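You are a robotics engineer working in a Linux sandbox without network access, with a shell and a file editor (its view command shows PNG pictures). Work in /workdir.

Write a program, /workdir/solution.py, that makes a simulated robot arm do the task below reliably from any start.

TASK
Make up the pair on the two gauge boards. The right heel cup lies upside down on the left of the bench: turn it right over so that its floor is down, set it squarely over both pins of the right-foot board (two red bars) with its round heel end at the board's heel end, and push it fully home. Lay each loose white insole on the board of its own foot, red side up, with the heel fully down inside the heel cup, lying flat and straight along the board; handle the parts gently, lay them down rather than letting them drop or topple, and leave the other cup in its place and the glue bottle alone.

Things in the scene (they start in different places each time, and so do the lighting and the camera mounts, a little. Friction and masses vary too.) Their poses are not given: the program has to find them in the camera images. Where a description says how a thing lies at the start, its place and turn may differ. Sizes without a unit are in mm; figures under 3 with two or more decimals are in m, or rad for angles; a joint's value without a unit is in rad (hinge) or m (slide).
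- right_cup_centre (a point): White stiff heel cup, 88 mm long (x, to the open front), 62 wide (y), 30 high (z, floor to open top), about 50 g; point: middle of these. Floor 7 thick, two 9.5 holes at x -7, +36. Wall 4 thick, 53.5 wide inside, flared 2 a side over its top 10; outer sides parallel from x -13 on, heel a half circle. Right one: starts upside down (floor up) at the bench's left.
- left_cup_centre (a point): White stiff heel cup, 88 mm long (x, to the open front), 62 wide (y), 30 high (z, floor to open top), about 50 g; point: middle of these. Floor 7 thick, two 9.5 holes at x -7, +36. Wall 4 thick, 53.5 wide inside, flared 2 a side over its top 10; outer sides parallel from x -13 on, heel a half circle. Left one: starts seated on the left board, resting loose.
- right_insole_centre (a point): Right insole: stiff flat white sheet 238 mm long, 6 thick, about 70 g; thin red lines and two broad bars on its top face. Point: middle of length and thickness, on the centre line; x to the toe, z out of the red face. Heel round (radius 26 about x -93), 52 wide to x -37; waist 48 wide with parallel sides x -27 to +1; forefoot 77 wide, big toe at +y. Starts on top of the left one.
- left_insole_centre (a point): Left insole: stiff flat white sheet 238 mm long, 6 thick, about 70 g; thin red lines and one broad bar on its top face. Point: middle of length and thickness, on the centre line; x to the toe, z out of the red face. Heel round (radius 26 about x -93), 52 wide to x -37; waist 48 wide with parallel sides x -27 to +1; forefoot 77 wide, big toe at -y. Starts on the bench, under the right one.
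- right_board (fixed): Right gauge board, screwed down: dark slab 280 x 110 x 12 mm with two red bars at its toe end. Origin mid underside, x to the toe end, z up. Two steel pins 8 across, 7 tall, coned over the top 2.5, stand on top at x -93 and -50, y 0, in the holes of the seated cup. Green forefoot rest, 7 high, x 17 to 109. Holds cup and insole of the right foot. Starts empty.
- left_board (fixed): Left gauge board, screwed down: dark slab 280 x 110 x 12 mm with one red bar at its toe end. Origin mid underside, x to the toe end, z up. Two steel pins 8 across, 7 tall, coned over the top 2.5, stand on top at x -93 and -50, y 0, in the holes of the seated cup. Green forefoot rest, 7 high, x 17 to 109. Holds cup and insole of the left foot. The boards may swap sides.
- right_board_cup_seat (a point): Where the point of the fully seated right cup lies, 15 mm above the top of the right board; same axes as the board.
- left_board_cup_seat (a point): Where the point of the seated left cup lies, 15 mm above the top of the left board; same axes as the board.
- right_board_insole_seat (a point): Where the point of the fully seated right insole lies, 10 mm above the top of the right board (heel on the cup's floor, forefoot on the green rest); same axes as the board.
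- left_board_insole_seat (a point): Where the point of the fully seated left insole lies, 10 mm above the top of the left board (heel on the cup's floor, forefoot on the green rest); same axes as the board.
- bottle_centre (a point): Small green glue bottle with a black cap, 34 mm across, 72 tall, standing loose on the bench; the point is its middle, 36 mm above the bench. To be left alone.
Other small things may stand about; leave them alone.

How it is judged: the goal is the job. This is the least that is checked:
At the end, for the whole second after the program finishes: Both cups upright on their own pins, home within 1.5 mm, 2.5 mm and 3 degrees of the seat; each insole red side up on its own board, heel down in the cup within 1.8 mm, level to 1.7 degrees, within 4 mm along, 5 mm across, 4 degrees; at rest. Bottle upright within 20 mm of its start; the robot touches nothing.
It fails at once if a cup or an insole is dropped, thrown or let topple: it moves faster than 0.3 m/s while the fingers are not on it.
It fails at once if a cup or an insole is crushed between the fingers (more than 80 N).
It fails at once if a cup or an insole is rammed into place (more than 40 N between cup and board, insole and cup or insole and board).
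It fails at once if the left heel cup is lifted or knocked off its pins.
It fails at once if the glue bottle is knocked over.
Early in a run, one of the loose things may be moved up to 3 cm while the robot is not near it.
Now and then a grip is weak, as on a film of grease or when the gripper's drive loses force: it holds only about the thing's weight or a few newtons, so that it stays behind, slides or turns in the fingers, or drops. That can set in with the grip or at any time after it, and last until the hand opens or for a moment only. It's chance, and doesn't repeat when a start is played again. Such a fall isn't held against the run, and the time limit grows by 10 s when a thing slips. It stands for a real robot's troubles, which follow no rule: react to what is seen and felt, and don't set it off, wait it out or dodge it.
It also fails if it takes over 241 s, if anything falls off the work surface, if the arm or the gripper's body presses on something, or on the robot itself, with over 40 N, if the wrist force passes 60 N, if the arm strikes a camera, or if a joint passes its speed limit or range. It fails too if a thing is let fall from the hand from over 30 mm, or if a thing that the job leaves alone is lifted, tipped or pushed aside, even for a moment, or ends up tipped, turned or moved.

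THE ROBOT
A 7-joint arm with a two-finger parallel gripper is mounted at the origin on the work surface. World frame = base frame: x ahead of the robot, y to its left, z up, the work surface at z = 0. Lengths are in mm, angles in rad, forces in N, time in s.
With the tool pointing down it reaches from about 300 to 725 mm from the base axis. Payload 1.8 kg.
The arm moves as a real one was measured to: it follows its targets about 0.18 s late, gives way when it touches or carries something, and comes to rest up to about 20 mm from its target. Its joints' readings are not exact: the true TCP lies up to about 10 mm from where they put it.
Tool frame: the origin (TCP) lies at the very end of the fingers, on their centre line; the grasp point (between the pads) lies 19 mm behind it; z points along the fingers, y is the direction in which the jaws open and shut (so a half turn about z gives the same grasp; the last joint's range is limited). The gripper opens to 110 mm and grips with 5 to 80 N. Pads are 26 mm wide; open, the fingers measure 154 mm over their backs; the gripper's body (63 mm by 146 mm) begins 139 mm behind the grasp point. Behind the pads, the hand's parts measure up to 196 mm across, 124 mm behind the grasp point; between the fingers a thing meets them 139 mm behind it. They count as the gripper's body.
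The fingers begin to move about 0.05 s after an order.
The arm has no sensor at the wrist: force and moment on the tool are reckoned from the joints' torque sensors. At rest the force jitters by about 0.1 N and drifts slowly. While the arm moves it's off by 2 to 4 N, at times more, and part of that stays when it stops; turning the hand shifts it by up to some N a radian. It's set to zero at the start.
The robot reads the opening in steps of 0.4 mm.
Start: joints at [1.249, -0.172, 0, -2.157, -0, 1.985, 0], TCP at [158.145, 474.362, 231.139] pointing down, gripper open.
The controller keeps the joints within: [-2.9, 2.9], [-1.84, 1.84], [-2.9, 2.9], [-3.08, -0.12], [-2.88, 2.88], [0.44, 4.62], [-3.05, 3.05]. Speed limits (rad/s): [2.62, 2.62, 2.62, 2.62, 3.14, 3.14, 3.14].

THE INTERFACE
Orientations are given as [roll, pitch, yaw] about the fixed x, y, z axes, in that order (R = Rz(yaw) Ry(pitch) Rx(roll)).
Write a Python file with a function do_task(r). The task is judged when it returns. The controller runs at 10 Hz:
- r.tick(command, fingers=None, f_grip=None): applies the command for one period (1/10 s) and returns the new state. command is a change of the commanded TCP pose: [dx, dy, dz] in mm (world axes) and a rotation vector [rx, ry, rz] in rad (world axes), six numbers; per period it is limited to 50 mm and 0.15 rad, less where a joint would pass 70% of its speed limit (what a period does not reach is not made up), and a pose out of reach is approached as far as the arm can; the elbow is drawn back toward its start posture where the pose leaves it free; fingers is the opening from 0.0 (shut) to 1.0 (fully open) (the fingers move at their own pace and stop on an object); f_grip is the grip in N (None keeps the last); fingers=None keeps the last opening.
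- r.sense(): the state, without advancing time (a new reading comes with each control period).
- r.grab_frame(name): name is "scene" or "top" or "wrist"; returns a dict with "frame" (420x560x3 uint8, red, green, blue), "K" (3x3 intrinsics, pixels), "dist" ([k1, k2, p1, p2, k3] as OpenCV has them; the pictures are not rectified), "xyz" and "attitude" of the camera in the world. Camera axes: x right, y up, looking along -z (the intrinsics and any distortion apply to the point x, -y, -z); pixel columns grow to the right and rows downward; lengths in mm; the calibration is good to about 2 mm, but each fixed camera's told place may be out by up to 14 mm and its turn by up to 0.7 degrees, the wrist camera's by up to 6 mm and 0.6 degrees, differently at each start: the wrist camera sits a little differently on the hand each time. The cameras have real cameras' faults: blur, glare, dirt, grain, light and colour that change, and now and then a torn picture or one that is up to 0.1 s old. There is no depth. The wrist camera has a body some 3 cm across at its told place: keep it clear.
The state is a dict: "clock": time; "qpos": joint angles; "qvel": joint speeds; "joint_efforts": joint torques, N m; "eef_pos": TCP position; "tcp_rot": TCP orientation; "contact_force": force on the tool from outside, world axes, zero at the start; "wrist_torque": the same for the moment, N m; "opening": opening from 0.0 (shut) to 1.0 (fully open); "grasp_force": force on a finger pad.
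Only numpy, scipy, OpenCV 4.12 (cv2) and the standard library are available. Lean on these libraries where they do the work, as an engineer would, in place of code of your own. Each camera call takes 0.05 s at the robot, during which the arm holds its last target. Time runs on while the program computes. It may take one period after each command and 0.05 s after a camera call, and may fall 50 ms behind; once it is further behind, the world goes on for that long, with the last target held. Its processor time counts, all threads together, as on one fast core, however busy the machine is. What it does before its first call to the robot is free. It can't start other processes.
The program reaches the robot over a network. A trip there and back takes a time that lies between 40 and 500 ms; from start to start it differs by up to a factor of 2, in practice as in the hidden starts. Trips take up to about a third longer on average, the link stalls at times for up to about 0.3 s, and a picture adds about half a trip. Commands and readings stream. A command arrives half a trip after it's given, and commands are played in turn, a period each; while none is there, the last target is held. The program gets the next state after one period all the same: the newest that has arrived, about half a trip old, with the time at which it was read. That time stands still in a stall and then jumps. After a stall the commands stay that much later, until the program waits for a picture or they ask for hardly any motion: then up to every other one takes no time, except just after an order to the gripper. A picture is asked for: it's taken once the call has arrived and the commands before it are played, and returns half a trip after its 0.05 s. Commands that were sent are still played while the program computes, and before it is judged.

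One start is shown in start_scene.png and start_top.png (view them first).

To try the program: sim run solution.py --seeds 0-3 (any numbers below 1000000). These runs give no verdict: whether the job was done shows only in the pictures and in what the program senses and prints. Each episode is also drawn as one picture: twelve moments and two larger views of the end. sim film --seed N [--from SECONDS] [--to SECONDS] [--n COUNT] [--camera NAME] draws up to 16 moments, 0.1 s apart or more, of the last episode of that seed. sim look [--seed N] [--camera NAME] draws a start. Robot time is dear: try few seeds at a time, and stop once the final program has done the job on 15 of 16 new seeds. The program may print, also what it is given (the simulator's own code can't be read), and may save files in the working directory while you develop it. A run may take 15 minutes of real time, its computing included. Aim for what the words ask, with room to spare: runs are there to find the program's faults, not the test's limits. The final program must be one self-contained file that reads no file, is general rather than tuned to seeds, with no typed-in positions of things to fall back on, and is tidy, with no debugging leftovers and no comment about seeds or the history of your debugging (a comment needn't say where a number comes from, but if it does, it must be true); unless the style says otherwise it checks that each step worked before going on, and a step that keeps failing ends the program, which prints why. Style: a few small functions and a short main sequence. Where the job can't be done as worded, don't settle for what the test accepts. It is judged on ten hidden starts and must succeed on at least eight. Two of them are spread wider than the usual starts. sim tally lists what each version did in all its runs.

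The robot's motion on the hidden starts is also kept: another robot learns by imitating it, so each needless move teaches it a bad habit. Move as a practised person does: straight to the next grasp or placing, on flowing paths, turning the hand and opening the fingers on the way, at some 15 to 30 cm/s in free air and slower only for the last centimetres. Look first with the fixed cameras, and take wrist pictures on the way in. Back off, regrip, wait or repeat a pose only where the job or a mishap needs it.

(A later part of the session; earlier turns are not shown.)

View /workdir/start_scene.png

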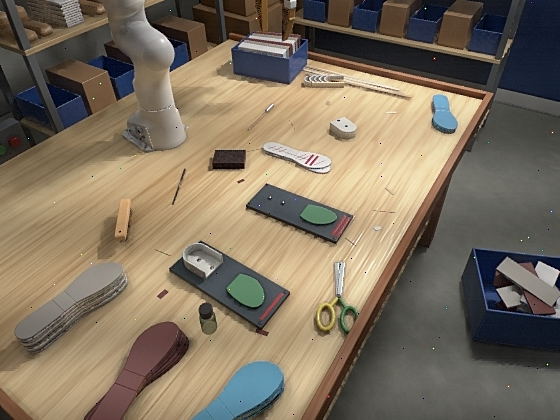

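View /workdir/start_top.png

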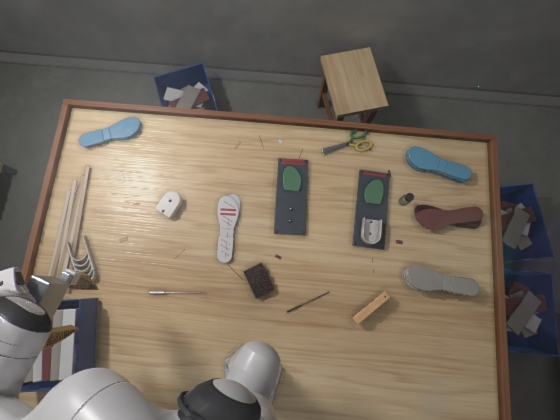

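```bash
cd /workdir; cat > v3.py <<'E'
import pickle,cv2,numpy as np
from scipy.spatial.transform import Rotation as Rot
np.set_printoptions(precision=2,suppress=True,linewidth=200)
log,pics=pickle.load(open('d/ex1.pkl','rb'))
im=[p[0]['frame'] for p in pics]
cv2.imwrite('d/all.png',np.vstack([np.hstack(im[i:i+3]) for i in range(0,12,3)])[...,::-1])
for i,(P,R,s) in enumerate(log):
    e=(Rot.from_euler('xyz',s['tcp_rot'])*Rot.from_matrix(R).inv()).as_rotvec()
    if i<130 or i%3==0 or 150<i<250: print(i,round(s['clock'],2),P,s['eef_pos']-P,np.degrees(e),s['contact_force'],round(s['opening'],3), s['qpos'] if i%10==0 else '')
E
python3 v3.py | cut -c1-170
```

View /workdir/d/all.png

View /workdir/pics/film_17_0.png

```text
0 0.31 [159.41 473.96 229.55] [-1.25  0.47  0.38] [ 0.01 -0.09  0.45] [-0.03 -0.19 -0.03] 1.0 [ 1.25 -0.17 -0.   -2.16  0.    1.99  0.  ]
1 0.42 [163.04 472.6  228.44] [-4.87  1.83  1.5 ] [ 0.03 -0.34  1.77] [-0.17 -0.15 -0.02] 1.0 
2 0.53 [168.86 470.41 226.65] [-10.7    4.02   3.29] [ 0.08 -0.74  3.88] [-0.12 -0.19 -0.09] 1.0 
3 0.63 [176.71 467.46 224.24] [-18.53   6.96   5.69] [ 0.13 -1.29  6.73] [-0.26 -0.14 -0.08] 1.0 
4 0.72 [186.41 463.82 221.26] [-27.5   10.34   8.55] [ 0.19 -1.95 10.12] [-0.85  0.56 -0.5 ] 1.0 
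5 0.81 [197.78 459.55 217.77] [-35.7   13.41  11.48] [ 0.2  -2.68 13.34] [-1.19  0.63  0.08] 1.0 
6 0.93 [210.65 454.71 213.81] [-39.84  14.74  13.54] [ 0.1  -3.3  15.48] [-1.05  0.25 -0.67] 1.0 
7 1.03 [224.84 449.38 209.45] [-44.79  16.03  15.37] [ 0.04 -3.74 17.69] [-0.5   0.89  0.22] 1.0 
8 1.12 [240.17 443.62 204.74] [-51.24  17.64  17.36] [ 0.   -4.18 20.28] [-0.8   0.72 -1.07] 1.0 
9 1.2 [256.47 437.5  199.74] [-57.84  18.93  19.17] [-0.05 -4.57 22.79] [ 0.57  0.99 -0.69] 1.0 
10 1.3 [273.56 431.08 194.48] [-62.49  18.72  20.06] [-0.16 -4.73 24.43] [-0.56  0.18  0.3 ] 1.0 [ 1.17 -0.14 -0.07 -2.16  0.04  1.99  0.15]
11 1.43 [291.27 424.42 189.04] [-63.54  16.11  19.37] [-0.3  -4.54 24.48] [ 0.8   0.51 -0.4 ] 1.0 
12 1.5 [309.42 417.61 183.47] [-70.84  17.52  20.98] [-0.25 -4.94 26.92] [ 0.81  0.78 -0.65] 1.0 
13 1.62 [327.83 410.69 177.81] [-71.35  15.93  20.07] [-0.18 -4.88 26.76] [ 2.02 -1.21 -0.51] 1.0 
14 1.73 [346.33 403.74 172.13] [-70.89  14.48  19.39] [-0.12 -4.79 26.43] [ 2.76 -1.15 -1.43] 1.0 
15 1.8 [364.75 396.82 166.47] [-78.68  16.95  21.66] [-0.04 -5.3  29.24] [ 2.23 -2.3  -1.  ] 1.0 
16 1.93 [382.9  390.   160.89] [-76.75  16.1   21.03] [ 0.   -5.07 28.  ] [ 2.9  -1.56 -1.57] 1.0 
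17 2.02 [400.61 383.35 155.45] [-78.81  16.88  21.7 ] [ 0.06 -5.16 28.44] [ 1.33 -1.63 -1.  ] 1.0 
18 2.1 [417.7  376.93 150.2 ] [-81.09  17.63  22.39] [ 0.1  -5.29 29.11] [ 1.84 -2.81 -1.73] 1.0 
19 2.23 [434.   370.81 145.19] [-74.82  14.98  20.31] [ 0.08 -4.83 26.71] [ 1.6  -3.64 -1.38] 1.0 
20 2.3 [449.33 365.05 140.48] [-76.78  15.54  20.74] [ 0.09 -4.94 27.35] [ 2.2  -2.82 -1.45] 1.0 [ 0.9   0.06 -0.23 -2.07  0.27  2.03  0.66]
21 2.42 [463.52 359.72 136.12] [-70.76  13.14  18.56] [ 0.03 -4.47 25.  ] [ 2.58 -4.4  -1.22] 1.0 
22 2.51 [476.39 354.88 132.17] [-68.39  12.26  17.56] [-0.01 -4.26 23.99] [ 2.57 -5.57 -1.7 ] 1.0 
23 2.62 [487.76 350.61 128.68] [-61.32   9.72  15.04] [-0.1  -3.71 21.24] [ 2.19 -5.53 -2.14] 1.0 
24 2.7 [497.45 346.97 125.7 ] [-59.81   9.24  14.36] [-0.14 -3.57 20.59] [ 1.88 -5.9  -2.58] 1.0 
25 2.78 [505.3  344.02 123.29] [-55.88   7.89  12.91] [-0.2  -3.25 19.07] [ 2.12 -5.49 -2.34] 1.0 
26 2.93 [511.13 341.83 121.5 ] [-42.56   2.99   8.38] [-0.38 -2.27 14.12] [ 2.96 -5.61 -1.72] 1.0 
27 3.0 [514.75 340.47 120.38] [-38.6    1.38   6.98] [-0.46 -1.98 12.68] [ 2.  -6.6 -2.5] 1.0 
28 3.12 [516. 340. 120.] [-27.37  -3.33   3.27] [-0.66 -1.2   8.67] [ 1.61 -7.62 -2.89] 1.0 
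29 3.21 [516.   340.34 118.29] [-20.53  -6.67   2.73] [-1.63 -1.    7.29] [ 1.38 -7.4  -2.13] 1.0 
30 3.32 [516.   341.26 113.69] [-13.85 -10.19   5.03] [-3.99 -1.17  7.66] [ 0.72 -7.05 -1.76] 1.0 [ 0.66  0.29 -0.26 -1.9   0.46  2.07  1.15]
31 3.43 [516.   342.59 107.04] [ -9.66 -12.63  10.08] [-7.3  -1.72 10.12] [ 0.24 -7.41 -2.31] 0.924 
32 3.52 [516.   344.17  99.15] [ -8.16 -13.16  17.34] [-10.88  -2.58  14.  ] [-0.36 -6.54 -1.58] 0.863 
33 3.62 [516.   345.83  90.85] [ -5.79 -10.3   25.55] [-13.72  -3.39  17.46] [ 0.59 -7.88 -2.48] 0.851 
34 3.73 [516.   347.41  82.96] [-2.   -5.55 31.09] [-15.04  -3.81  18.88] [ 1.   -6.87 -1.71] 0.851 
35 3.79 [516.   348.74  76.31] [-0.04 -3.9  34.03] [-16.25  -3.94  19.95] [ 0.87 -7.25 -0.76] 0.851 
36 3.93 [516.   349.66  71.71] [ 2.64 -1.22 26.46] [-13.11  -2.88  16.13] [-0.38 -6.26 -1.8 ] 0.851 
37 4.03 [516. 350.  70.] [ 3.06 -1.16 18.43] [-9.88 -1.98 12.45] [ 0.24 -6.69 -2.42] 0.851 
38 4.12 [516. 350.  70.] [ 2.39 -1.68 10.05] [-6.47 -1.02  8.41] [ 0.65 -8.56 -2.97] 0.851 
39 4.22 [516. 350.  70.] [ 0.75 -2.6   2.21] [-3.5  -0.12  4.75] [ 0.69 -7.76 -3.41] 0.851 
40 4.33 [516. 350.  70.] [-1.55 -3.71 -3.64] [-1.69  0.56  2.36] [-2.   -7.35 -5.23] 0.851 [ 0.38  0.31 -0.08 -2.17  1.15  2.3   0.95]
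41 4.4 [516. 350.  70.] [-3.07 -4.16 -6.05] [-1.07  0.91  1.44] [-1.99 -7.83 -4.98] 0.851 
42 4.53 [516. 350.  70.] [-3.45 -2.87 -6.47] [-0.72  1.11  0.92] [-0.71 -7.5  -2.76] 0.851 
43 4.62 [516. 350.  70.] [-3.41 -1.58 -6.27] [-0.66  1.05  0.9 ] [-1.25 -7.4  -3.04] 0.851 
44 4.73 [516. 350.  70.] [-3.47 -0.54 -6.12] [-0.62  1.    0.91] [-1.25 -7.3  -3.42] 0.851 
45 4.82 [516. 350.  70.] [-3.34 -0.16 -5.96] [-0.58  0.99  0.89] [-1.25 -7.41 -3.68] 0.851 
46 5.26 [516.   350.25  70.22] [-2.15 -0.03 -5.26] [0.34 0.97 0.65] [-1.69 -7.78 -3.41] 0.851 
47 5.33 [516.   350.95  70.84] [-2.13 -0.73 -5.84] [2.22 0.98 0.63] [-1.66 -7.66 -3.61] 0.851 
48 5.47 [516.   352.07  71.82] [-1.95 -1.83 -6.88] [5.14 0.96 0.59] [-1.66 -7.71 -3.51] 0.851 
49 5.57 [516.   353.54  73.12] [-1.14 -3.08 -8.62] [8.85 0.77 0.52] [-1.45 -7.85 -3.67] 0.851 
50 5.67 [516.   355.31  74.69] [ -0.64  -5.46 -12.09] [12.64  0.46  0.73] [-0.38 -7.67 -3.49] 0.851 [ 0.31  0.31  0.01 -2.19  1.17  2.35  0.94]
51 5.77 [516.   357.34  76.48] [ -1.63  -9.73 -16.56] [15.86  0.65  0.87] [-1.08 -7.28 -3.76] 0.851 
52 5.88 [516.   359.58  78.45] [ -2.97 -13.87 -19.79] [18.03  1.04  0.94] [ 0.2  -7.99 -3.9 ] 0.851 
53 5.97 [516.   361.97  80.56] [ -3.85 -14.62 -19.87] [20.15  1.28  0.97] [-0.36 -8.43 -2.55] 0.851 
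54 6.06 [516.   364.46  82.76] [ -5.27 -13.48 -18.78] [23.01  1.42  1.04] [-0.19 -8.18 -3.43] 0.851 
55 6.17 [516. 367.  85.] [ -7.63 -12.04 -16.73] [23.97  1.58  1.1 ] [-0.14 -8.52 -2.3 ] 0.851 
56 6.26 [516.   369.54  87.24] [ -6.05 -11.26 -14.71] [25.42  0.81  0.99] [-0.04 -8.39 -2.87] 0.851 
57 6.34 [516.   372.03  89.44] [ -7.78  -9.19 -11.87] [27.72  0.37  1.05] [ 0.35 -7.8  -1.79] 0.851 
58 6.46 [516.   374.42  91.55] [-13.91  -9.48  -7.89] [27.28  0.66  1.16] [-1.05 -8.31 -0.69] 0.851 
59 6.56 [516.   376.66  93.52] [-17.85 -11.78  -5.04] [26.9   1.02  1.11] [-1.34 -8.74 -0.79] 0.851 
60 6.67 [516.   378.69  95.31] [-19.97 -13.7   -2.37] [25.32  1.32  1.  ] [-0.56 -7.75  0.27] 0.851 [ 0.74  0.37 -0.08 -1.81 -0.05  2.11  2.24]
61 6.78 [516.   380.46  96.88] [-20.44 -14.64  -0.7 ] [23.14  1.56  0.89] [-1.46 -8.45  0.58] 0.851 
62 6.86 [516.   381.93  98.18] [-20.87 -15.86  -0.95] [21.78  1.85  0.77] [-0.22 -7.01  2.12] 0.851 
63 6.97 [516.   383.05  99.16] [-26.13 -22.15  -6.11] [17.51  2.93  0.4 ] [-0.45 -7.03  3.69] 0.851 
64 7.08 [516.   383.75  99.78] [-35.01 -33.93 -18.67] [12.01  4.68 -0.18] [-0.25 -6.05  4.43] 0.851 
65 7.17 [516. 384. 100.] [-42.07 -45.64 -33.43] [ 6.98  6.27 -0.87] [-0.02 -5.46  3.83] 0.851 
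66 7.27 [516. 384. 100.] [-48.53 -61.29 -50.55] [ 1.47  7.72 -2.44] [-1.25 -4.55  3.92] 0.851 
67 7.36 [516. 384. 100.] [-43.34 -77.93 -52.5 ] [-3.34  7.14 -3.85] [-1.   -9.1   3.58] 0.851 
68 7.47 [516. 384. 100.] [-26.19 -71.21 -53.34] [-3.35  5.21 -3.64] [ -0.27 -10.46  -2.19] 0.851 
69 7.57 [516. 384. 100.] [ -6.66 -44.73 -39.7 ] [-0.24  1.9  -2.07] [ 1.43 -6.89  1.18] 0.851 
70 7.62 [516. 384. 100.] [ -1.73 -31.56 -27.95] [ 1.31  0.65 -1.34] [ 1.33 -6.03  3.03] 0.851 [ 0.97  1.2  -0.3  -0.62 -0.23  1.22  2.35]
71 7.73 [516. 384. 100.] [ -0.46 -11.71  -4.95] [ 3.54 -0.86 -0.43] [-0.89 -5.86  4.46] 0.851 
72 7.86 [516. 384. 100.] [-1.83 -4.69  2.5 ] [ 4.24 -1.28 -0.1 ] [-0.46 -7.6   4.26] 0.851 
73 7.96 [516. 384. 100.] [-2.22 -5.32  0.68] [ 4.15 -1.18 -0.19] [-0.96 -8.06  3.1 ] 0.851 
74 8.42 [516. 384. 100.] [ -1.56 -10.26  -5.99] [ 2.97 -1.07 -0.55] [-1.37 -7.62  3.59] 0.851 
75 8.51 [516. 384. 100.] [-1.39 -9.92 -5.65] [ 1.5  -1.5  -0.85] [-0.79 -7.44  3.43] 0.851 
76 8.58 [516. 384. 100.] [-1.35 -9.79 -5.55] [-0.91 -2.13 -1.37] [-1.   -7.32  3.59] 0.851 
77 8.72 [516. 384. 100.] [-1.04 -9.11 -6.83] [-3.96 -2.88 -1.97] [-1.39 -7.94  3.48] 0.851 
78 8.78 [516. 384. 100.] [ 1.69 -7.06 -9.43] [-7.3  -3.95 -2.52] [-0.93 -7.56  2.94] 0.851 
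79 8.91 [516. 384. 100.] [  9.74  -3.06 -13.56] [-9.91 -5.3  -2.95] [-1.11 -8.03  1.58] 0.851 
80 8.98 [516. 384. 100.] [ 16.05   0.1  -12.91] [-13.25  -6.93  -3.75] [-1.52 -8.75  0.74] 0.851 [ 0.99  1.1  -0.33 -0.72 -0.18  1.35  2.34]
81 9.1 [516. 384. 100.] [27.48  8.56 -3.69] [-14.8   -8.94  -4.1 ] [-0.61 -7.39  0.25] 0.851 
82 9.21 [516. 384. 100.] [34.85 16.07  9.23] [-16.04 -10.18  -4.65] [-1.19 -7.68  1.56] 0.851 
83 9.3 [516. 384. 100.] [39.85 21.09 19.11] [-17.6  -10.96  -5.37] [-0.34 -7.36  1.64] 0.851 
84 9.42 [516. 384. 100.] [43.54 21.88 26.33] [-17.85 -10.7   -5.76] [-0.87 -8.07  1.51] 0.851 
85 9.45 [516. 384. 100.] [43.6  20.65 26.63] [-22.58 -11.58  -6.98] [-0.55 -7.13  2.26] 0.851 
86 9.58 [516. 384. 100.] [36.95  9.09 17.63] [-22.46  -9.21  -6.67] [ 0.1  -7.35  3.23] 0.851 
87 9.71 [516. 384. 100.] [23.84 -4.59 -0.65] [-22.45  -6.46  -6.04] [-0.23 -8.91 -1.04] 0.851 
88 9.81 [516. 384. 100.] [ 15.86 -10.05 -10.34] [-22.71  -5.21  -5.69] [ 1.12 -8.89 -0.29] 0.851 
89 9.9 [516. 384. 100.] [ 10.28 -12.13 -13.15] [-22.82  -4.55  -5.43] [ 0.15 -8.34 -0.48] 0.851 
90 10.01 [516. 384. 100.] [  5.32 -13.39 -11.62] [-21.34  -3.76  -4.91] [-1.08 -8.1  -2.51] 0.851 [ 0.51  0.47 -0.06 -1.7   0.42  2.03  1.53]
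91 10.12 [516. 384. 100.] [  5.46 -14.19  -9.52] [-19.49  -3.74  -4.8 ] [ 1.56 -6.62 -2.35] 0.851 
92 10.2 [516. 384. 100.] [  5.75 -15.86  -8.56] [-19.09  -4.14  -5.06] [-0.19 -7.92 -3.42] 0.851 
93 10.28 [516. 384. 100.] [  3.51 -17.83  -7.52] [-18.39  -4.05  -4.98] [ 0.75 -7.97 -2.97] 0.851 
94 10.42 [516. 384. 100.] [ -1.74 -20.27  -7.83] [-14.72  -2.94  -4.21] [ 0.61 -6.78 -2.87] 0.851 
95 10.5 [516. 384. 100.] [ -5.46 -21.27  -9.3 ] [-13.23  -2.37  -3.82] [-0.13 -6.3  -3.36] 0.851 
96 10.62 [516. 384. 100.] [ -8.45 -21.12 -11.13] [-9.79 -1.26 -3.02] [ 0.18 -6.34 -3.15] 0.851 
97 10.67 [516. 384. 100.] [ -8.92 -20.68 -11.81] [-8.41 -0.84 -2.72] [ 1.14 -6.7  -3.2 ] 0.851 
98 10.8 [516. 384. 100.] [ -8.75 -19.1  -13.45] [-4.1   0.39 -1.83] [-0.05 -5.76 -3.63] 0.851 
99 10.91 [516. 384. 100.] [ -7.74 -17.89 -14.82] [-1.56  1.09 -1.33] [ 0.14 -5.27 -4.3 ] 0.851 
100 11.02 [516. 384. 100.] [ -6.23 -16.87 -16.14] [-0.02  1.5  -1.07] [ 0.11 -5.72 -5.31] 0.851 [ 0.01  0.74  0.18 -1.63  0.89  1.74  0.8 ]
101 11.11 [516. 384. 100.] [ -4.61 -15.56 -16.35] [ 0.66  1.64 -1.06] [-0.97 -6.18 -5.47] 0.851 
102 11.18 [516. 384. 100.] [ -3.5  -14.15 -15.54] [ 1.    1.64 -1.09] [-0.66 -5.96 -5.65] 0.851 
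103 11.28 [516. 384. 100.] [ -2.85 -12.4  -13.53] [ 1.32  1.56 -1.06] [-1.93 -5.96 -5.5 ] 0.851 
104 11.4 [516. 384. 100.] [ -2.4  -10.42 -10.73] [ 1.69  1.47 -1.02] [-1.04 -5.24 -4.71] 0.851 
105 11.51 [516. 384. 100.] [-2.21 -9.56 -9.06] [ 1.94  1.47 -1.04] [-0.66 -5.12 -5.47] 0.851 
106 11.97 [516.19 383.12  99.94] [-2.6  -8.78 -6.07] [ 2.65  1.9  -1.39] [ 0.74 -4.85 -5.21] 0.851 
107 12.08 [516.73 380.6   99.79] [-3.17 -6.32 -5.98] [ 2.96  2.98 -2.61] [ 0.68 -5.13 -5.11] 0.851 
108 12.19 [517.58 376.59  99.53] [-4.11 -2.23 -5.73] [ 3.44  4.66 -4.53] [ 0.83 -5.04 -5.31] 0.79 
109 12.27 [518.73 371.25  99.2 ] [-5.64  2.93 -5.59] [ 4.01  6.86 -7.  ] [-0.12 -4.79 -5.26] 0.72 
110 12.38 [520.12 364.72  98.79] [-7.78  8.18 -5.94] [ 4.47  9.27 -9.65] [-0.57 -4.42 -3.75] 0.701 [-0.04  0.76  0.25 -1.6   0.87  1.74  0.8 ]
111 12.49 [521.73 357.18  98.31] [-8.65 12.73 -6.9 ] [  4.67  11.3  -12.15] [ 1.16 -4.51 -3.99] 0.701 
112 12.58 [523.53 348.78  97.78] [-9.26 17.58 -6.98] [  5.07  13.27 -14.61] [ 0.9  -3.97 -4.44] 0.701 
113 12.66 [525.48 339.67  97.21] [-10.49  22.73  -6.03] [  5.68  15.55 -17.21] [ 0.74 -4.57 -4.47] 0.701 
114 12.77 [527.54 330.02  96.6 ] [-11.19  24.87  -4.36] [  6.09  16.99 -18.65] [ 1.18 -3.33 -4.37] 0.701 
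115 12.89 [529.69 319.97  95.97] [-10.97  24.46  -3.21] [  6.18  17.55 -19.04] [ 0.81 -5.19 -3.93] 0.701 
116 12.98 [531.89 309.68  95.33] [-11.12  26.91  -2.81] [  6.42  18.77 -20.28] [ 1.43 -4.87 -3.92] 0.701 
117 13.06 [534.11 299.32  94.67] [-11.36  31.15  -2.79] [  6.77  20.39 -22.  ] [ 2.22 -4.24 -2.86] 0.701 
118 13.18 [536.31 289.03  94.03] [-9.11 31.9  -4.91] [  6.52  19.96 -21.14] [ 1.53 -4.05 -2.41] 0.701 
119 13.28 [538.46 278.98  93.4 ] [-8.02 34.25 -7.32] [  6.45  20.36 -21.06] [ 1.97 -5.17 -3.31] 0.701 
120 13.38 [540.52 269.33  92.79] [-9.36 35.16 -8.  ] [  6.14  20.89 -20.51] [ 1.63 -3.33 -3.94] 0.701 [ 0.04  0.76  0.28 -1.35  0.35  1.64  0.47]
121 13.48 [542.47 260.22  92.22] [-9.07 35.35 -6.24] [  5.69  21.11 -19.69] [ 1.51 -2.99 -2.8 ] 0.701 
122 13.59 [544.27 251.82  91.69] [-4.42 35.41 -4.45] [  5.24  20.13 -18.48] [ 3.4  -3.52 -1.89] 0.701 
123 13.69 [545.88 244.28  91.21] [-0.44 35.44 -3.83] [  4.81  19.04 -17.43] [ 3.38 -2.26 -1.29] 0.701 
124 13.78 [547.27 237.75  90.8 ] [ 1.68 35.63 -3.77] [  4.44  18.35 -16.8 ] [ 2.79 -1.8  -0.95] 0.701 
125 13.85 [548.42 232.41  90.47] [ 2.86 35.19 -3.91] [  4.07  17.67 -16.13] [ 2.29 -1.31  0.03] 0.701 
126 13.96 [549.27 228.4   90.21] [ 4.24 30.68 -4.4 ] [  3.19  15.47 -13.65] [ 1.1  -1.12 -0.52] 0.701 
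127 14.09 [549.81 225.88  90.06] [ 4.98 22.64 -5.05] [  2.01  12.36 -10.08] [ 1.96 -1.54 -0.96] 0.701 
128 14.18 [550. 225.  90.] [ 4.82 16.6  -5.45] [ 1.23 10.32 -7.7 ] [ 2.69 -2.11 -0.17] 0.701 
129 14.29 [550. 225.  90.] [ 4.07  9.31 -5.86] [ 0.37  8.03 -5.  ] [ 2.24 -1.23 -1.17] 0.701 
132 14.59 [550. 225.  90.] [-1.22 -2.42 -5.78] [-0.85  5.2  -1.49] [ 1.89 -1.79 -1.59] 0.701 
135 14.88 [550. 225.  90.] [-1.88 -5.45 -5.8 ] [-1.2   4.9  -1.11] [ 2.78 -1.57 -1.37] 0.701 
138 15.51 [550.  225.   72.4] [-0.93 -7.4  10.97] [-1.69  4.7  -0.92] [ 1.86 -1.92 -0.9 ] 0.701 
141 15.82 [550. 225.  40.] [-0.82 -8.13 39.05] [-1.67  4.37 -0.93] [ 2.15 -1.35 -0.02] 0.701 
144 16.13 [550. 225.  40.] [-5.38 -9.63  5.17] [-1.61  4.31 -0.92] [ 1.46 -1.43 -1.11] 0.701 
147 16.4 [550. 225.  40.] [ -5.98 -10.48  -5.25] [-1.79  4.54 -0.9 ] [ 1.3  -1.72  0.28] 0.701 
150 17.1 [550.5 225.   40. ] [ -5.6  -11.86  -5.57] [-2.16  4.35 -0.74] [ 2.31 -1.36 -0.38] 0.701 [ 0.29  0.38  0.09 -1.96 -0.05  2.25 -0.05]
151 17.21 [551. 225.  40.] [ -6.11 -11.84  -5.58] [-2.17  4.34 -0.73] [ 2.25 -1.41 -0.49] 0.701 
152 17.3 [551.5 225.   40. ] [ -6.6  -11.85  -5.58] [-2.17  4.34 -0.73] [ 2.1  -1.52 -0.43] 0.701 
153 17.39 [552. 225.  40.] [ -6.99 -12.07  -5.6 ] [-2.19  4.33 -0.72] [ 2.42 -1.96 -0.41] 0.701 
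154 17.5 [552.5 225.   40. ] [ -7.29 -12.5   -5.64] [-2.24  4.31 -0.71] [ 1.79 -2.69 -0.89] 0.701 
155 17.58 [553. 225.  40.] [ -7.68 -12.74  -5.67] [-2.26  4.3  -0.7 ] [ 1.61 -2.47 -1.38] 0.701 
156 17.72 [553.5 225.   40. ] [ -8.04 -13.    -5.72] [-2.27  4.29 -0.7 ] [ 1.31 -1.97 -1.61] 0.701 
157 17.81 [554. 225.  40.] [ -8.45 -13.15  -5.75] [-2.27  4.28 -0.7 ] [ 1.27 -1.9  -1.53] 0.701 
158 17.89 [554.5 225.   40. ] [ -8.88 -13.29  -5.78] [-2.27  4.28 -0.69] [ 1.38 -1.73 -1.61] 0.701 
159 17.96 [555. 225.  40.] [ -9.32 -13.39  -5.79] [-2.27  4.28 -0.69] [ 1.54 -2.   -1.51] 0.701 
160 18.11 [555.5 225.   40. ] [ -9.61 -13.59  -5.75] [-2.27  4.27 -0.7 ] [ 1.78 -1.76 -1.2 ] 0.701 [ 0.31  0.38  0.07 -1.96 -0.05  2.25 -0.05]
161 18.21 [556. 225.  40.] [ -9.75 -13.66  -5.55] [-2.27  4.24 -0.7 ] [ 1.34 -1.73 -1.56] 0.701 
162 18.31 [556.5 225.   40. ] [ -9.79 -13.69  -5.27] [-2.25  4.2  -0.7 ] [ 1.73 -2.38 -1.52] 0.701 
163 18.38 [557. 225.  40.] [ -9.96 -13.7   -5.07] [-2.24  4.17 -0.7 ] [ 1.62 -2.39 -1.36] 0.701 
164 18.46 [557.5 225.   40. ] [-10.06 -13.71  -4.82] [-2.23  4.14 -0.7 ] [ 1.93 -2.66 -1.06] 0.701 
165 18.61 [558. 225.  40.] [ -9.88 -13.75  -4.4 ] [-2.21  4.08 -0.7 ] [ 1.89 -2.6  -0.94] 0.701 
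166 18.69 [558.5 225.   40. ] [-10.07 -13.76  -4.21] [-2.2   4.06 -0.7 ] [ 1.67 -2.13 -1.07] 0.701 
167 18.8 [559. 225.  40.] [-10.22 -13.77  -3.99] [-2.19  4.03 -0.7 ] [ 1.56 -2.03 -1.43] 0.701 
168 18.9 [559.5 225.   40. ] [-10.34 -13.8   -3.76] [-2.18  3.99 -0.7 ] [ 2.18 -2.45 -1.44] 0.701 
169 19.02 [560. 225.  40.] [-10.33 -13.83  -3.44] [-2.16  3.95 -0.7 ] [ 2.21 -2.76 -1.34] 0.701 
170 19.11 [559.5 225.   40. ] [ -9.41 -13.86  -3.18] [-2.15  3.92 -0.7 ] [ 2.67 -2.4  -1.14] 0.701 [ 0.32  0.38  0.05 -1.95 -0.04  2.25 -0.06]
171 19.22 [559. 225.  40.] [ -8.42 -13.89  -2.87] [-2.13  3.87 -0.71] [ 2.48 -1.68 -1.26] 0.701 
172 19.31 [558.5 225.   40. ] [ -7.5  -13.91  -2.61] [-2.12  3.84 -0.71] [ 2.07 -1.78 -1.63] 0.701 
173 19.39 [558. 225.  40.] [ -6.66 -13.93  -2.39] [-2.11  3.81 -0.71] [ 1.88 -2.   -1.68] 0.701 
174 19.49 [557.5 225.   40. ] [ -6.03 -13.93  -2.31] [-2.1   3.8  -0.71] [ 2.13 -2.14 -1.75] 0.701 
175 19.61 [557. 225.  40.] [ -5.59 -13.79  -2.32] [-2.1   3.8  -0.71] [ 2.37 -1.63 -1.64] 0.701 
176 19.7 [556.5 225.   40. ] [ -5.18 -13.58  -2.33] [-2.1   3.8  -0.71] [ 2.28 -1.78 -1.42] 0.701 
177 19.82 [556. 225.  40.] [ -4.8  -13.29  -2.34] [-2.1   3.81 -0.7 ] [ 2.24 -1.91 -1.06] 0.701 
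178 19.9 [555.5 225.   40. ] [ -4.37 -13.12  -2.35] [-2.1   3.81 -0.7 ] [ 2.26 -1.69 -1.16] 0.701 
179 20.02 [555. 225.  40.] [ -3.96 -12.92  -2.36] [-2.1   3.81 -0.7 ] [ 2.31 -1.59 -1.05] 0.701 
180 20.08 [554.5 225.   40. ] [ -3.51 -12.81  -2.36] [-2.1   3.81 -0.7 ] [ 2.27 -1.34 -0.98] 0.701 [ 0.33  0.38  0.04 -1.95 -0.03  2.25 -0.07]
181 20.22 [554. 225.  40.] [ -3.1  -12.6   -2.38] [-2.1   3.81 -0.7 ] [ 2.34 -1.57 -0.88] 0.701 
182 20.32 [553.5 225.   40. ] [ -2.67 -12.43  -2.38] [-2.1   3.81 -0.7 ] [ 2.48 -1.73 -0.81] 0.701 
183 20.4 [553. 225.  40.] [ -2.23 -12.28  -2.39] [-2.1   3.81 -0.7 ] [ 2.39 -1.95 -0.92] 0.701 
184 20.51 [552.5 225.   40. ] [ -1.81 -12.09  -2.39] [-2.1   3.81 -0.7 ] [ 2.98 -1.89 -1.14] 0.701 
185 20.61 [552. 225.  40.] [ -1.38 -11.91  -2.4 ] [-2.1   3.82 -0.7 ] [ 3.03 -1.85 -1.01] 0.701 
186 20.69 [551.5 225.   40. ] [ -0.94 -11.77  -2.41] [-2.1   3.82 -0.69] [ 3.19 -1.93 -1.06] 0.701 
187 20.82 [551. 225.  40.] [ -0.53 -11.55  -2.41] [-2.1   3.82 -0.69] [ 3.01 -1.83 -0.88] 0.701 
188 20.9 [550.5 225.   40. ] [ -0.09 -11.41  -2.41] [-2.1   3.82 -0.69] [ 2.89 -1.9  -1.08] 0.701 
189 21.01 [550. 225.  40.] [  0.33 -11.22  -2.42] [-2.1   3.82 -0.68] [ 2.78 -1.73 -0.96] 0.701 
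190 21.12 [550.  225.5  40. ] [  0.25 -11.53  -2.42] [-2.09  3.82 -0.68] [ 2.67 -1.77 -1.05] 0.701 [ 0.34  0.38  0.03 -1.95 -0.03  2.25 -0.07]
191 21.19 [550. 226.  40.] [  0.2  -11.9   -2.43] [-2.09  3.82 -0.67] [ 2.86 -1.86 -0.66] 0.701 
192 21.27 [550.  226.5  40. ] [  0.11 -12.27  -2.46] [-2.09  3.82 -0.67] [ 2.82 -1.66 -0.56] 0.701 
193 21.41 [550. 227.  40.] [ -0.26 -12.63  -2.66] [-2.1   3.85 -0.66] [ 2.72 -1.39 -0.17] 0.701 
194 21.49 [550.  227.5  40. ] [ -0.47 -12.95  -2.76] [-2.11  3.87 -0.65] [ 2.62 -1.15 -0.71] 0.701 
195 21.6 [550. 228.  40.] [ -0.65 -13.03  -2.77] [-2.1   3.87 -0.62] [ 3.12 -1.48 -1.  ] 0.701 
196 21.67 [550.  228.5  40. ] [ -0.77 -13.23  -2.77] [-2.1   3.87 -0.6 ] [ 3.07 -1.26 -1.44] 0.701 
197 21.81 [550. 229.  40.] [ -1.04 -13.07  -2.78] [-2.09  3.88 -0.55] [ 3.23 -0.97 -1.13] 0.701 
198 21.91 [550.  229.5  40. ] [ -1.21 -13.12  -2.78] [-2.09  3.88 -0.52] [ 3.08 -1.36 -0.69] 0.701 
199 21.99 [550. 230.  40.] [ -1.36 -13.27  -2.78] [-2.08  3.88 -0.5 ] [ 2.83 -1.19 -0.72] 0.701 
200 22.09 [550.  230.5  40. ] [ -1.52 -13.35  -2.78] [-2.08  3.88 -0.47] [ 2.7  -1.16 -0.63] 0.701 [ 0.35  0.38  0.03 -1.95 -0.03  2.25 -0.07]
201 22.15 [550. 231.  40.] [ -1.62 -13.61  -2.78] [-2.08  3.88 -0.45] [ 2.65 -1.21 -0.87] 0.701 
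202 22.15 [550.  231.5  40. ] [ -1.62 -14.11  -2.78] [-2.08  3.88 -0.45] [ 2.65 -1.21 -0.87] 0.701 
203 22.41 [550. 232.  40.] [ -2.06 -13.53  -2.79] [-2.06  3.89 -0.38] [ 2.98 -1.   -0.83] 0.701 
204 22.52 [550.  232.5  40. ] [ -2.23 -13.6   -2.79] [-2.06  3.89 -0.35] [ 2.83 -0.77 -0.75] 0.701 
205 22.62 [550. 233.  40.] [ -2.35 -13.8   -2.79] [-2.05  3.89 -0.33] [ 2.83 -1.31 -0.95] 0.701 
206 22.71 [550.  233.5  40. ] [ -2.46 -14.03  -2.79] [-2.05  3.89 -0.31] [ 3.16 -1.49 -1.19] 0.701 
207 22.81 [550. 234.  40.] [ -2.61 -14.18  -2.8 ] [-2.05  3.9  -0.28] [ 2.98 -1.11 -1.07] 0.701 
208 22.89 [550.  234.5  40. ] [ -2.75 -14.33  -2.8 ] [-2.04  3.9  -0.26] [ 3.11 -0.86 -0.81] 0.701 
209 23.01 [550. 235.  40.] [ -2.96 -14.31  -2.8 ] [-2.04  3.9  -0.22] [ 2.76 -1.65 -0.35] 0.701 
210 23.12 [550.  235.   40.5] [ -3.15 -13.83  -3.3 ] [-2.03  3.9  -0.19] [ 2.86 -2.22 -0.59] 0.701 [ 0.36  0.38  0.03 -1.95 -0.02  2.25 -0.07]
211 23.22 [550. 235.  41.] [ -3.33 -13.4   -3.8 ] [-2.02  3.9  -0.16] [ 2.47 -1.68 -0.67] 0.701 
212 23.32 [550.  235.   41.5] [ -3.5  -12.98  -4.3 ] [-2.02  3.91 -0.13] [ 2.63 -1.61 -0.78] 0.701 
213 23.41 [550. 235.  42.] [ -3.65 -12.61  -4.8 ] [-2.02  3.91 -0.1 ] [ 2.43 -1.72 -0.83] 0.701 
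214 23.52 [550.  235.   42.5] [ -3.81 -12.23  -5.3 ] [-2.01  3.91 -0.07] [ 2.39 -1.49 -0.59] 0.701 
215 23.62 [550. 235.  43.] [ -3.87 -12.08  -5.8 ] [-2.01  3.91 -0.06] [ 2.48 -1.92 -0.88] 0.701 
216 23.68 [550.  235.   43.5] [ -3.87 -12.08  -6.31] [-2.01  3.91 -0.06] [ 2.47 -2.1  -0.67] 0.701 
217 23.81 [550. 235.  44.] [ -3.84 -12.17  -6.81] [-2.02  3.91 -0.08] [ 2.48 -1.99 -0.79] 0.701 
218 23.89 [550.  235.   44.5] [ -3.82 -12.22  -7.31] [-2.02  3.91 -0.09] [ 2.6  -2.04 -1.07] 0.701 
219 24.0 [550. 235.  45.] [ -3.81 -12.25  -7.81] [-2.02  3.91 -0.1 ] [ 2.4  -2.01 -1.05] 0.701 
220 24.06 [550.  235.   45.5] [ -3.81 -12.25  -8.31] [-2.02  3.91 -0.1 ] [ 2.54 -2.03 -1.16] 0.701 [ 0.37  0.38  0.03 -1.95 -0.02  2.25 -0.07]
221 24.06 [550. 235.  46.] [ -3.81 -12.25  -8.81] [-2.02  3.91 -0.1 ] [ 2.54 -2.03 -1.16] 0.701 
222 24.32 [550.  235.   46.5] [ -3.83 -12.21  -9.32] [-2.02  3.91 -0.11] [ 2.64 -2.01 -1.1 ] 0.701 
223 24.4 [550. 235.  47.] [ -3.83 -12.21  -9.82] [-2.02  3.91 -0.11] [ 2.7  -2.16 -1.09] 0.701 
224 24.5 [550.  235.   47.5] [ -3.83 -12.21 -10.32] [-2.02  3.91 -0.11] [ 2.63 -2.19 -1.  ] 0.701 
225 24.62 [550. 235.  48.] [ -3.83 -12.21 -10.82] [-2.02  3.91 -0.12] [ 2.63 -1.91 -1.01] 0.701 
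226 24.72 [550.  235.   48.5] [ -3.82 -12.21 -11.32] [-2.02  3.91 -0.12] [ 2.51 -2.09 -1.07] 0.701 
227 24.79 [550. 235.  49.] [ -3.77 -12.19 -11.78] [-2.02  3.9  -0.12] [ 2.44 -1.96 -0.98] 0.701 
228 24.91 [550.  235.   49.5] [ -3.52 -12.09 -12.09] [-2.01  3.88 -0.12] [ 2.11 -1.95 -0.91] 0.701 
229 24.99 [550. 235.  50.] [ -3.26 -11.98 -12.38] [-2.    3.85 -0.13] [ 2.48 -2.2  -1.17] 0.701 
230 25.08 [550.  235.   49.5] [ -2.98 -11.87 -11.6 ] [-1.99  3.82 -0.13] [ 2.3  -1.85 -1.54] 0.701 [ 0.37  0.38  0.02 -1.95 -0.02  2.25 -0.07]
231 25.19 [550. 235.  49.] [ -2.69 -11.75 -10.68] [-1.97  3.77 -0.13] [ 2.42 -1.8  -1.76] 0.701 
232 25.32 [550.  235.   48.5] [ -2.4  -11.63  -9.61] [-1.95  3.72 -0.14] [ 2.1  -1.7  -1.43] 0.701 
233 25.4 [550. 235.  48.] [ -2.21 -11.56  -8.71] [-1.94  3.68 -0.14] [ 2.62 -2.13 -1.44] 0.701 
234 25.52 [550.  235.   47.5] [ -1.97 -11.46  -7.68] [-1.92  3.64 -0.14] [ 2.18 -1.74 -1.  ] 0.701 
235 25.61 [550. 235.  47.] [ -1.89 -11.42  -7.  ] [-1.91  3.62 -0.15] [ 2.38 -1.95 -0.9 ] 0.701 
236 25.68 [550.  235.   46.5] [ -1.89 -11.42  -6.5 ] [-1.91  3.62 -0.15] [ 2.34 -1.96 -0.92] 0.701 
237 25.77 [550. 235.  46.] [ -1.89 -11.43  -6.  ] [-1.91  3.62 -0.15] [ 2.33 -2.01 -0.75] 0.701 
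238 25.78 [550.  235.   45.5] [ -1.89 -11.42  -5.5 ] [-1.91  3.62 -0.15] [ 2.4  -1.84 -0.63] 0.701 
239 26.02 [550. 235.  45.] [ -1.89 -11.43  -5.  ] [-1.91  3.62 -0.15] [ 2.3  -1.94 -0.65] 0.701 
240 26.1 [550.  235.   44.5] [ -1.89 -11.43  -4.5 ] [-1.91  3.62 -0.16] [ 2.26 -1.97 -0.44] 0.701 [ 0.37  0.38  0.02 -1.95 -0.02  2.25 -0.07]
241 26.22 [550. 235.  44.] [ -1.89 -11.43  -4.  ] [-1.92  3.62 -0.16] [ 2.22 -1.97 -0.67] 0.701 
242 26.3 [550.  235.   43.5] [ -1.89 -11.43  -3.5 ] [-1.92  3.62 -0.16] [ 2.32 -1.99 -0.82] 0.701 
243 26.39 [550. 235.  43.] [ -1.89 -11.43  -3.  ] [-1.92  3.62 -0.16] [ 2.22 -1.92 -0.56] 0.701 
244 26.49 [550.  235.   42.5] [ -1.89 -11.43  -2.5 ] [-1.92  3.62 -0.16] [ 2.24 -2.06 -0.63] 0.701 
245 26.62 [550. 235.  42.] [ -1.89 -11.43  -2.  ] [-1.92  3.62 -0.17] [ 2.19 -2.18 -0.85] 0.701 
246 26.72 [550.  235.   41.5] [ -1.89 -11.43  -1.5 ] [-1.92  3.62 -0.17] [ 2.23 -2.16 -0.75] 0.701 
247 26.76 [550. 235.  41.] [ -1.89 -11.43  -1.  ] [-1.92  3.62 -0.17] [ 2.19 -2.28 -0.86] 0.701 
248 26.9 [550.  235.   40.5] [ -1.89 -11.42  -0.5 ] [-1.92  3.62 -0.17] [ 2.08 -2.39 -0.71] 0.701 
249 26.92 [550. 235.  40.] [ -1.89 -11.43  -0.01] [-1.92  3.62 -0.17] [ 2.18 -2.27 -0.75] 0.701 
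252 27.3 [550. 230.  85.] [ -1.9   -6.42 -45.02] [-1.92  3.62 -0.17] [ 2.31 -2.25 -0.86] 0.701 
255 27.6 [550. 225. 130.] [ -1.98  -1.71 -90.39] [-1.94  3.65 -0.2 ] [ 2.08 -1.66 -0.85] 0.978 
258 27.91 [550. 225. 130.] [  3.81  -4.87 -55.37] [-1.94  3.11 -0.6 ] [ 2.75 -1.62 -1.54] 1.0 
261 28.21 [550. 225. 130.] [ 4.9  -8.52 -3.02] [-1.73  2.23 -0.74] [ 1.78 -1.53 -0.37] 1.0 
264 29.0 [549.66 221.51 130.  ] [ 4.41 -5.36 -2.8 ] [-1.77  2.36 -0.28] [ 3.22 -1.64 -0.9 ] 1.0 
267 29.3 [545.48 178.27 130.  ] [ 8.79 37.28 -2.83] [-1.65  2.45  5.28] [ 3.1  -1.19 -1.06] 1.0 
270 29.62 [538.85 109.58 130.  ] [16.26 79.92 -8.  ] [-1.56  3.37 11.49] [ 3.48 -0.1  -1.81] 1.0 [ 0.36  0.24 -0.02 -1.92 -0.01  2.1  -0.07]
273 29.89 [532.7   45.98 130.  ] [17.56 79.78 -8.49] [-1.23  4.53 13.21] [ 1.98 -0.42 -1.58] 1.0 
276 30.15 [530.  18. 130.] [10.18 43.24 -5.15] [-0.84  5.09  9.2 ] [ 3.19 -2.37 -0.64] 1.0 
279 30.5 [530.  18. 130.] [  0.56 -10.9   -4.41] [-0.47  5.11  2.26] [ 3.47 -3.87 -0.69] 1.0 
282 30.8 [530.  18. 130.] [ -1.01 -14.16  -4.82] [-0.41  5.1   1.23] [ 3.25 -2.88 -0.12] 1.0 
285 31.53 [528.96  18.   122.72] [  0.02 -13.11   2.2 ] [-0.27  5.1   1.13] [ 3.56 -3.39 -0.04] 1.0 
288 31.82 [521.04  18.    67.28] [  8.11 -13.07  56.27] [-0.26  4.96  1.13] [ 3.61 -3.54  1.19] 0.589 
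291 32.12 [520.  18.  60.] [  1.31 -12.86  33.08] [-0.24  4.45  1.1 ] [ 3.4  -3.89 -1.3 ] 0.44 
294 32.45 [520.  18.  60.] [ -4.57 -12.79   2.7 ] [-0.28  4.67  1.  ] [ 2.93 -3.34 -2.42] 0.44 
297 32.75 [520.  18.  60.] [ -5.6  -12.79  -2.84] [-0.25  4.85  0.99] [ 3.08 -4.44  0.26] 0.44 
300 33.55 [500.  18.  60.] [ 15.01 -12.34  -2.95] [-0.23 17.24  0.96] [ 2.46 -4.22  0.1 ] 0.529 [ 0.09  0.16 -0.08 -2.22  0.01  2.3  -0.02]
303 33.85 [480.  18.  60.] [ 47.56 -11.47 -11.77] [-0.13 21.16  0.86] [ 4.65 -4.09  1.31] 0.561 
306 34.14 [480.  18.  60.] [ 15.21 -10.42 -13.46] [0.16 7.4  0.6 ] [ 1.68 -2.78  0.94] 0.561 
309 34.39 [480.  18.  60.] [-5.68 -8.93 -9.5 ] [0.33 5.42 0.69] [ 3.61 -3.92  0.19] 0.561 
312 35.04 [479.42  14.94  61.02] [-3.54 -6.22 -7.52] [0.34 4.69 0.57] [ 3.22 -3.36  1.9 ] 0.561 
315 35.37 [472.07 -23.63  73.88] [  3.84  31.74 -20.33] [ 0.53  0.1  -0.43] [ 3.33 -3.25  1.43] 0.962 
318 35.63 [460. -87.  95.] [ 10.03  70.13 -38.7 ] [ 0.34 -5.03 -2.15] [ 3.25 -1.33 -0.29] 1.0 
321 35.93 [ 447.93 -150.37  116.12] [ 11.9   76.67 -37.61] [ 0.2  -6.33 -2.64] [ 2.64 -2.93  0.32] 1.0 
324 36.27 [ 440.58 -188.94  128.98] [  3.66  49.1  -16.86] [ 0.91 -3.7  -2.24] [ 2.24 -3.28 -1.15] 1.0 
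327 36.57 [ 440. -192.  130.] [-2.12  6.21 -3.03] [ 0.56  0.9  -1.4 ] [ 2.99 -3.13  0.56] 1.0 
330 36.86 [ 440. -192.  130.] [-0.47 -6.59 -4.92] [ 0.32  2.44 -1.22] [ 3.45 -3.08  0.19] 1.0 [-0.14 -0.08 -0.27 -2.33 -0.04  2.21 -0.45]
333 37.16 [ 440. -192.  130.] [-0.19 -5.42 -5.59] [ 0.22  2.63 -1.01] [ 3.5  -2.89 -0.04] 1.0 
336 37.77 [ 433.52 -192.     91.12] [ 5.89 -6.39 33.54] [ 0.1   2.66 -1.08] [ 3.61 -3.95  0.13] 0.895 
339 38.07 [ 430. -192.   70.] [ 3.31 -6.87 40.67] [ 0.26  3.77 -1.04] [ 2.53 -2.61  0.18] 0.443 
342 38.39 [ 430. -192.   70.] [-6.89 -8.19 -2.41] [ 0.16  5.01 -0.93] [ 2.78 -2.96 -0.62] 0.44 
345 38.65 [ 430. -192.   70.] [-6.68 -8.07 -4.6 ] [ 0.15  5.07 -0.88] [ 3.17 -3.03 -0.64] 0.44
```

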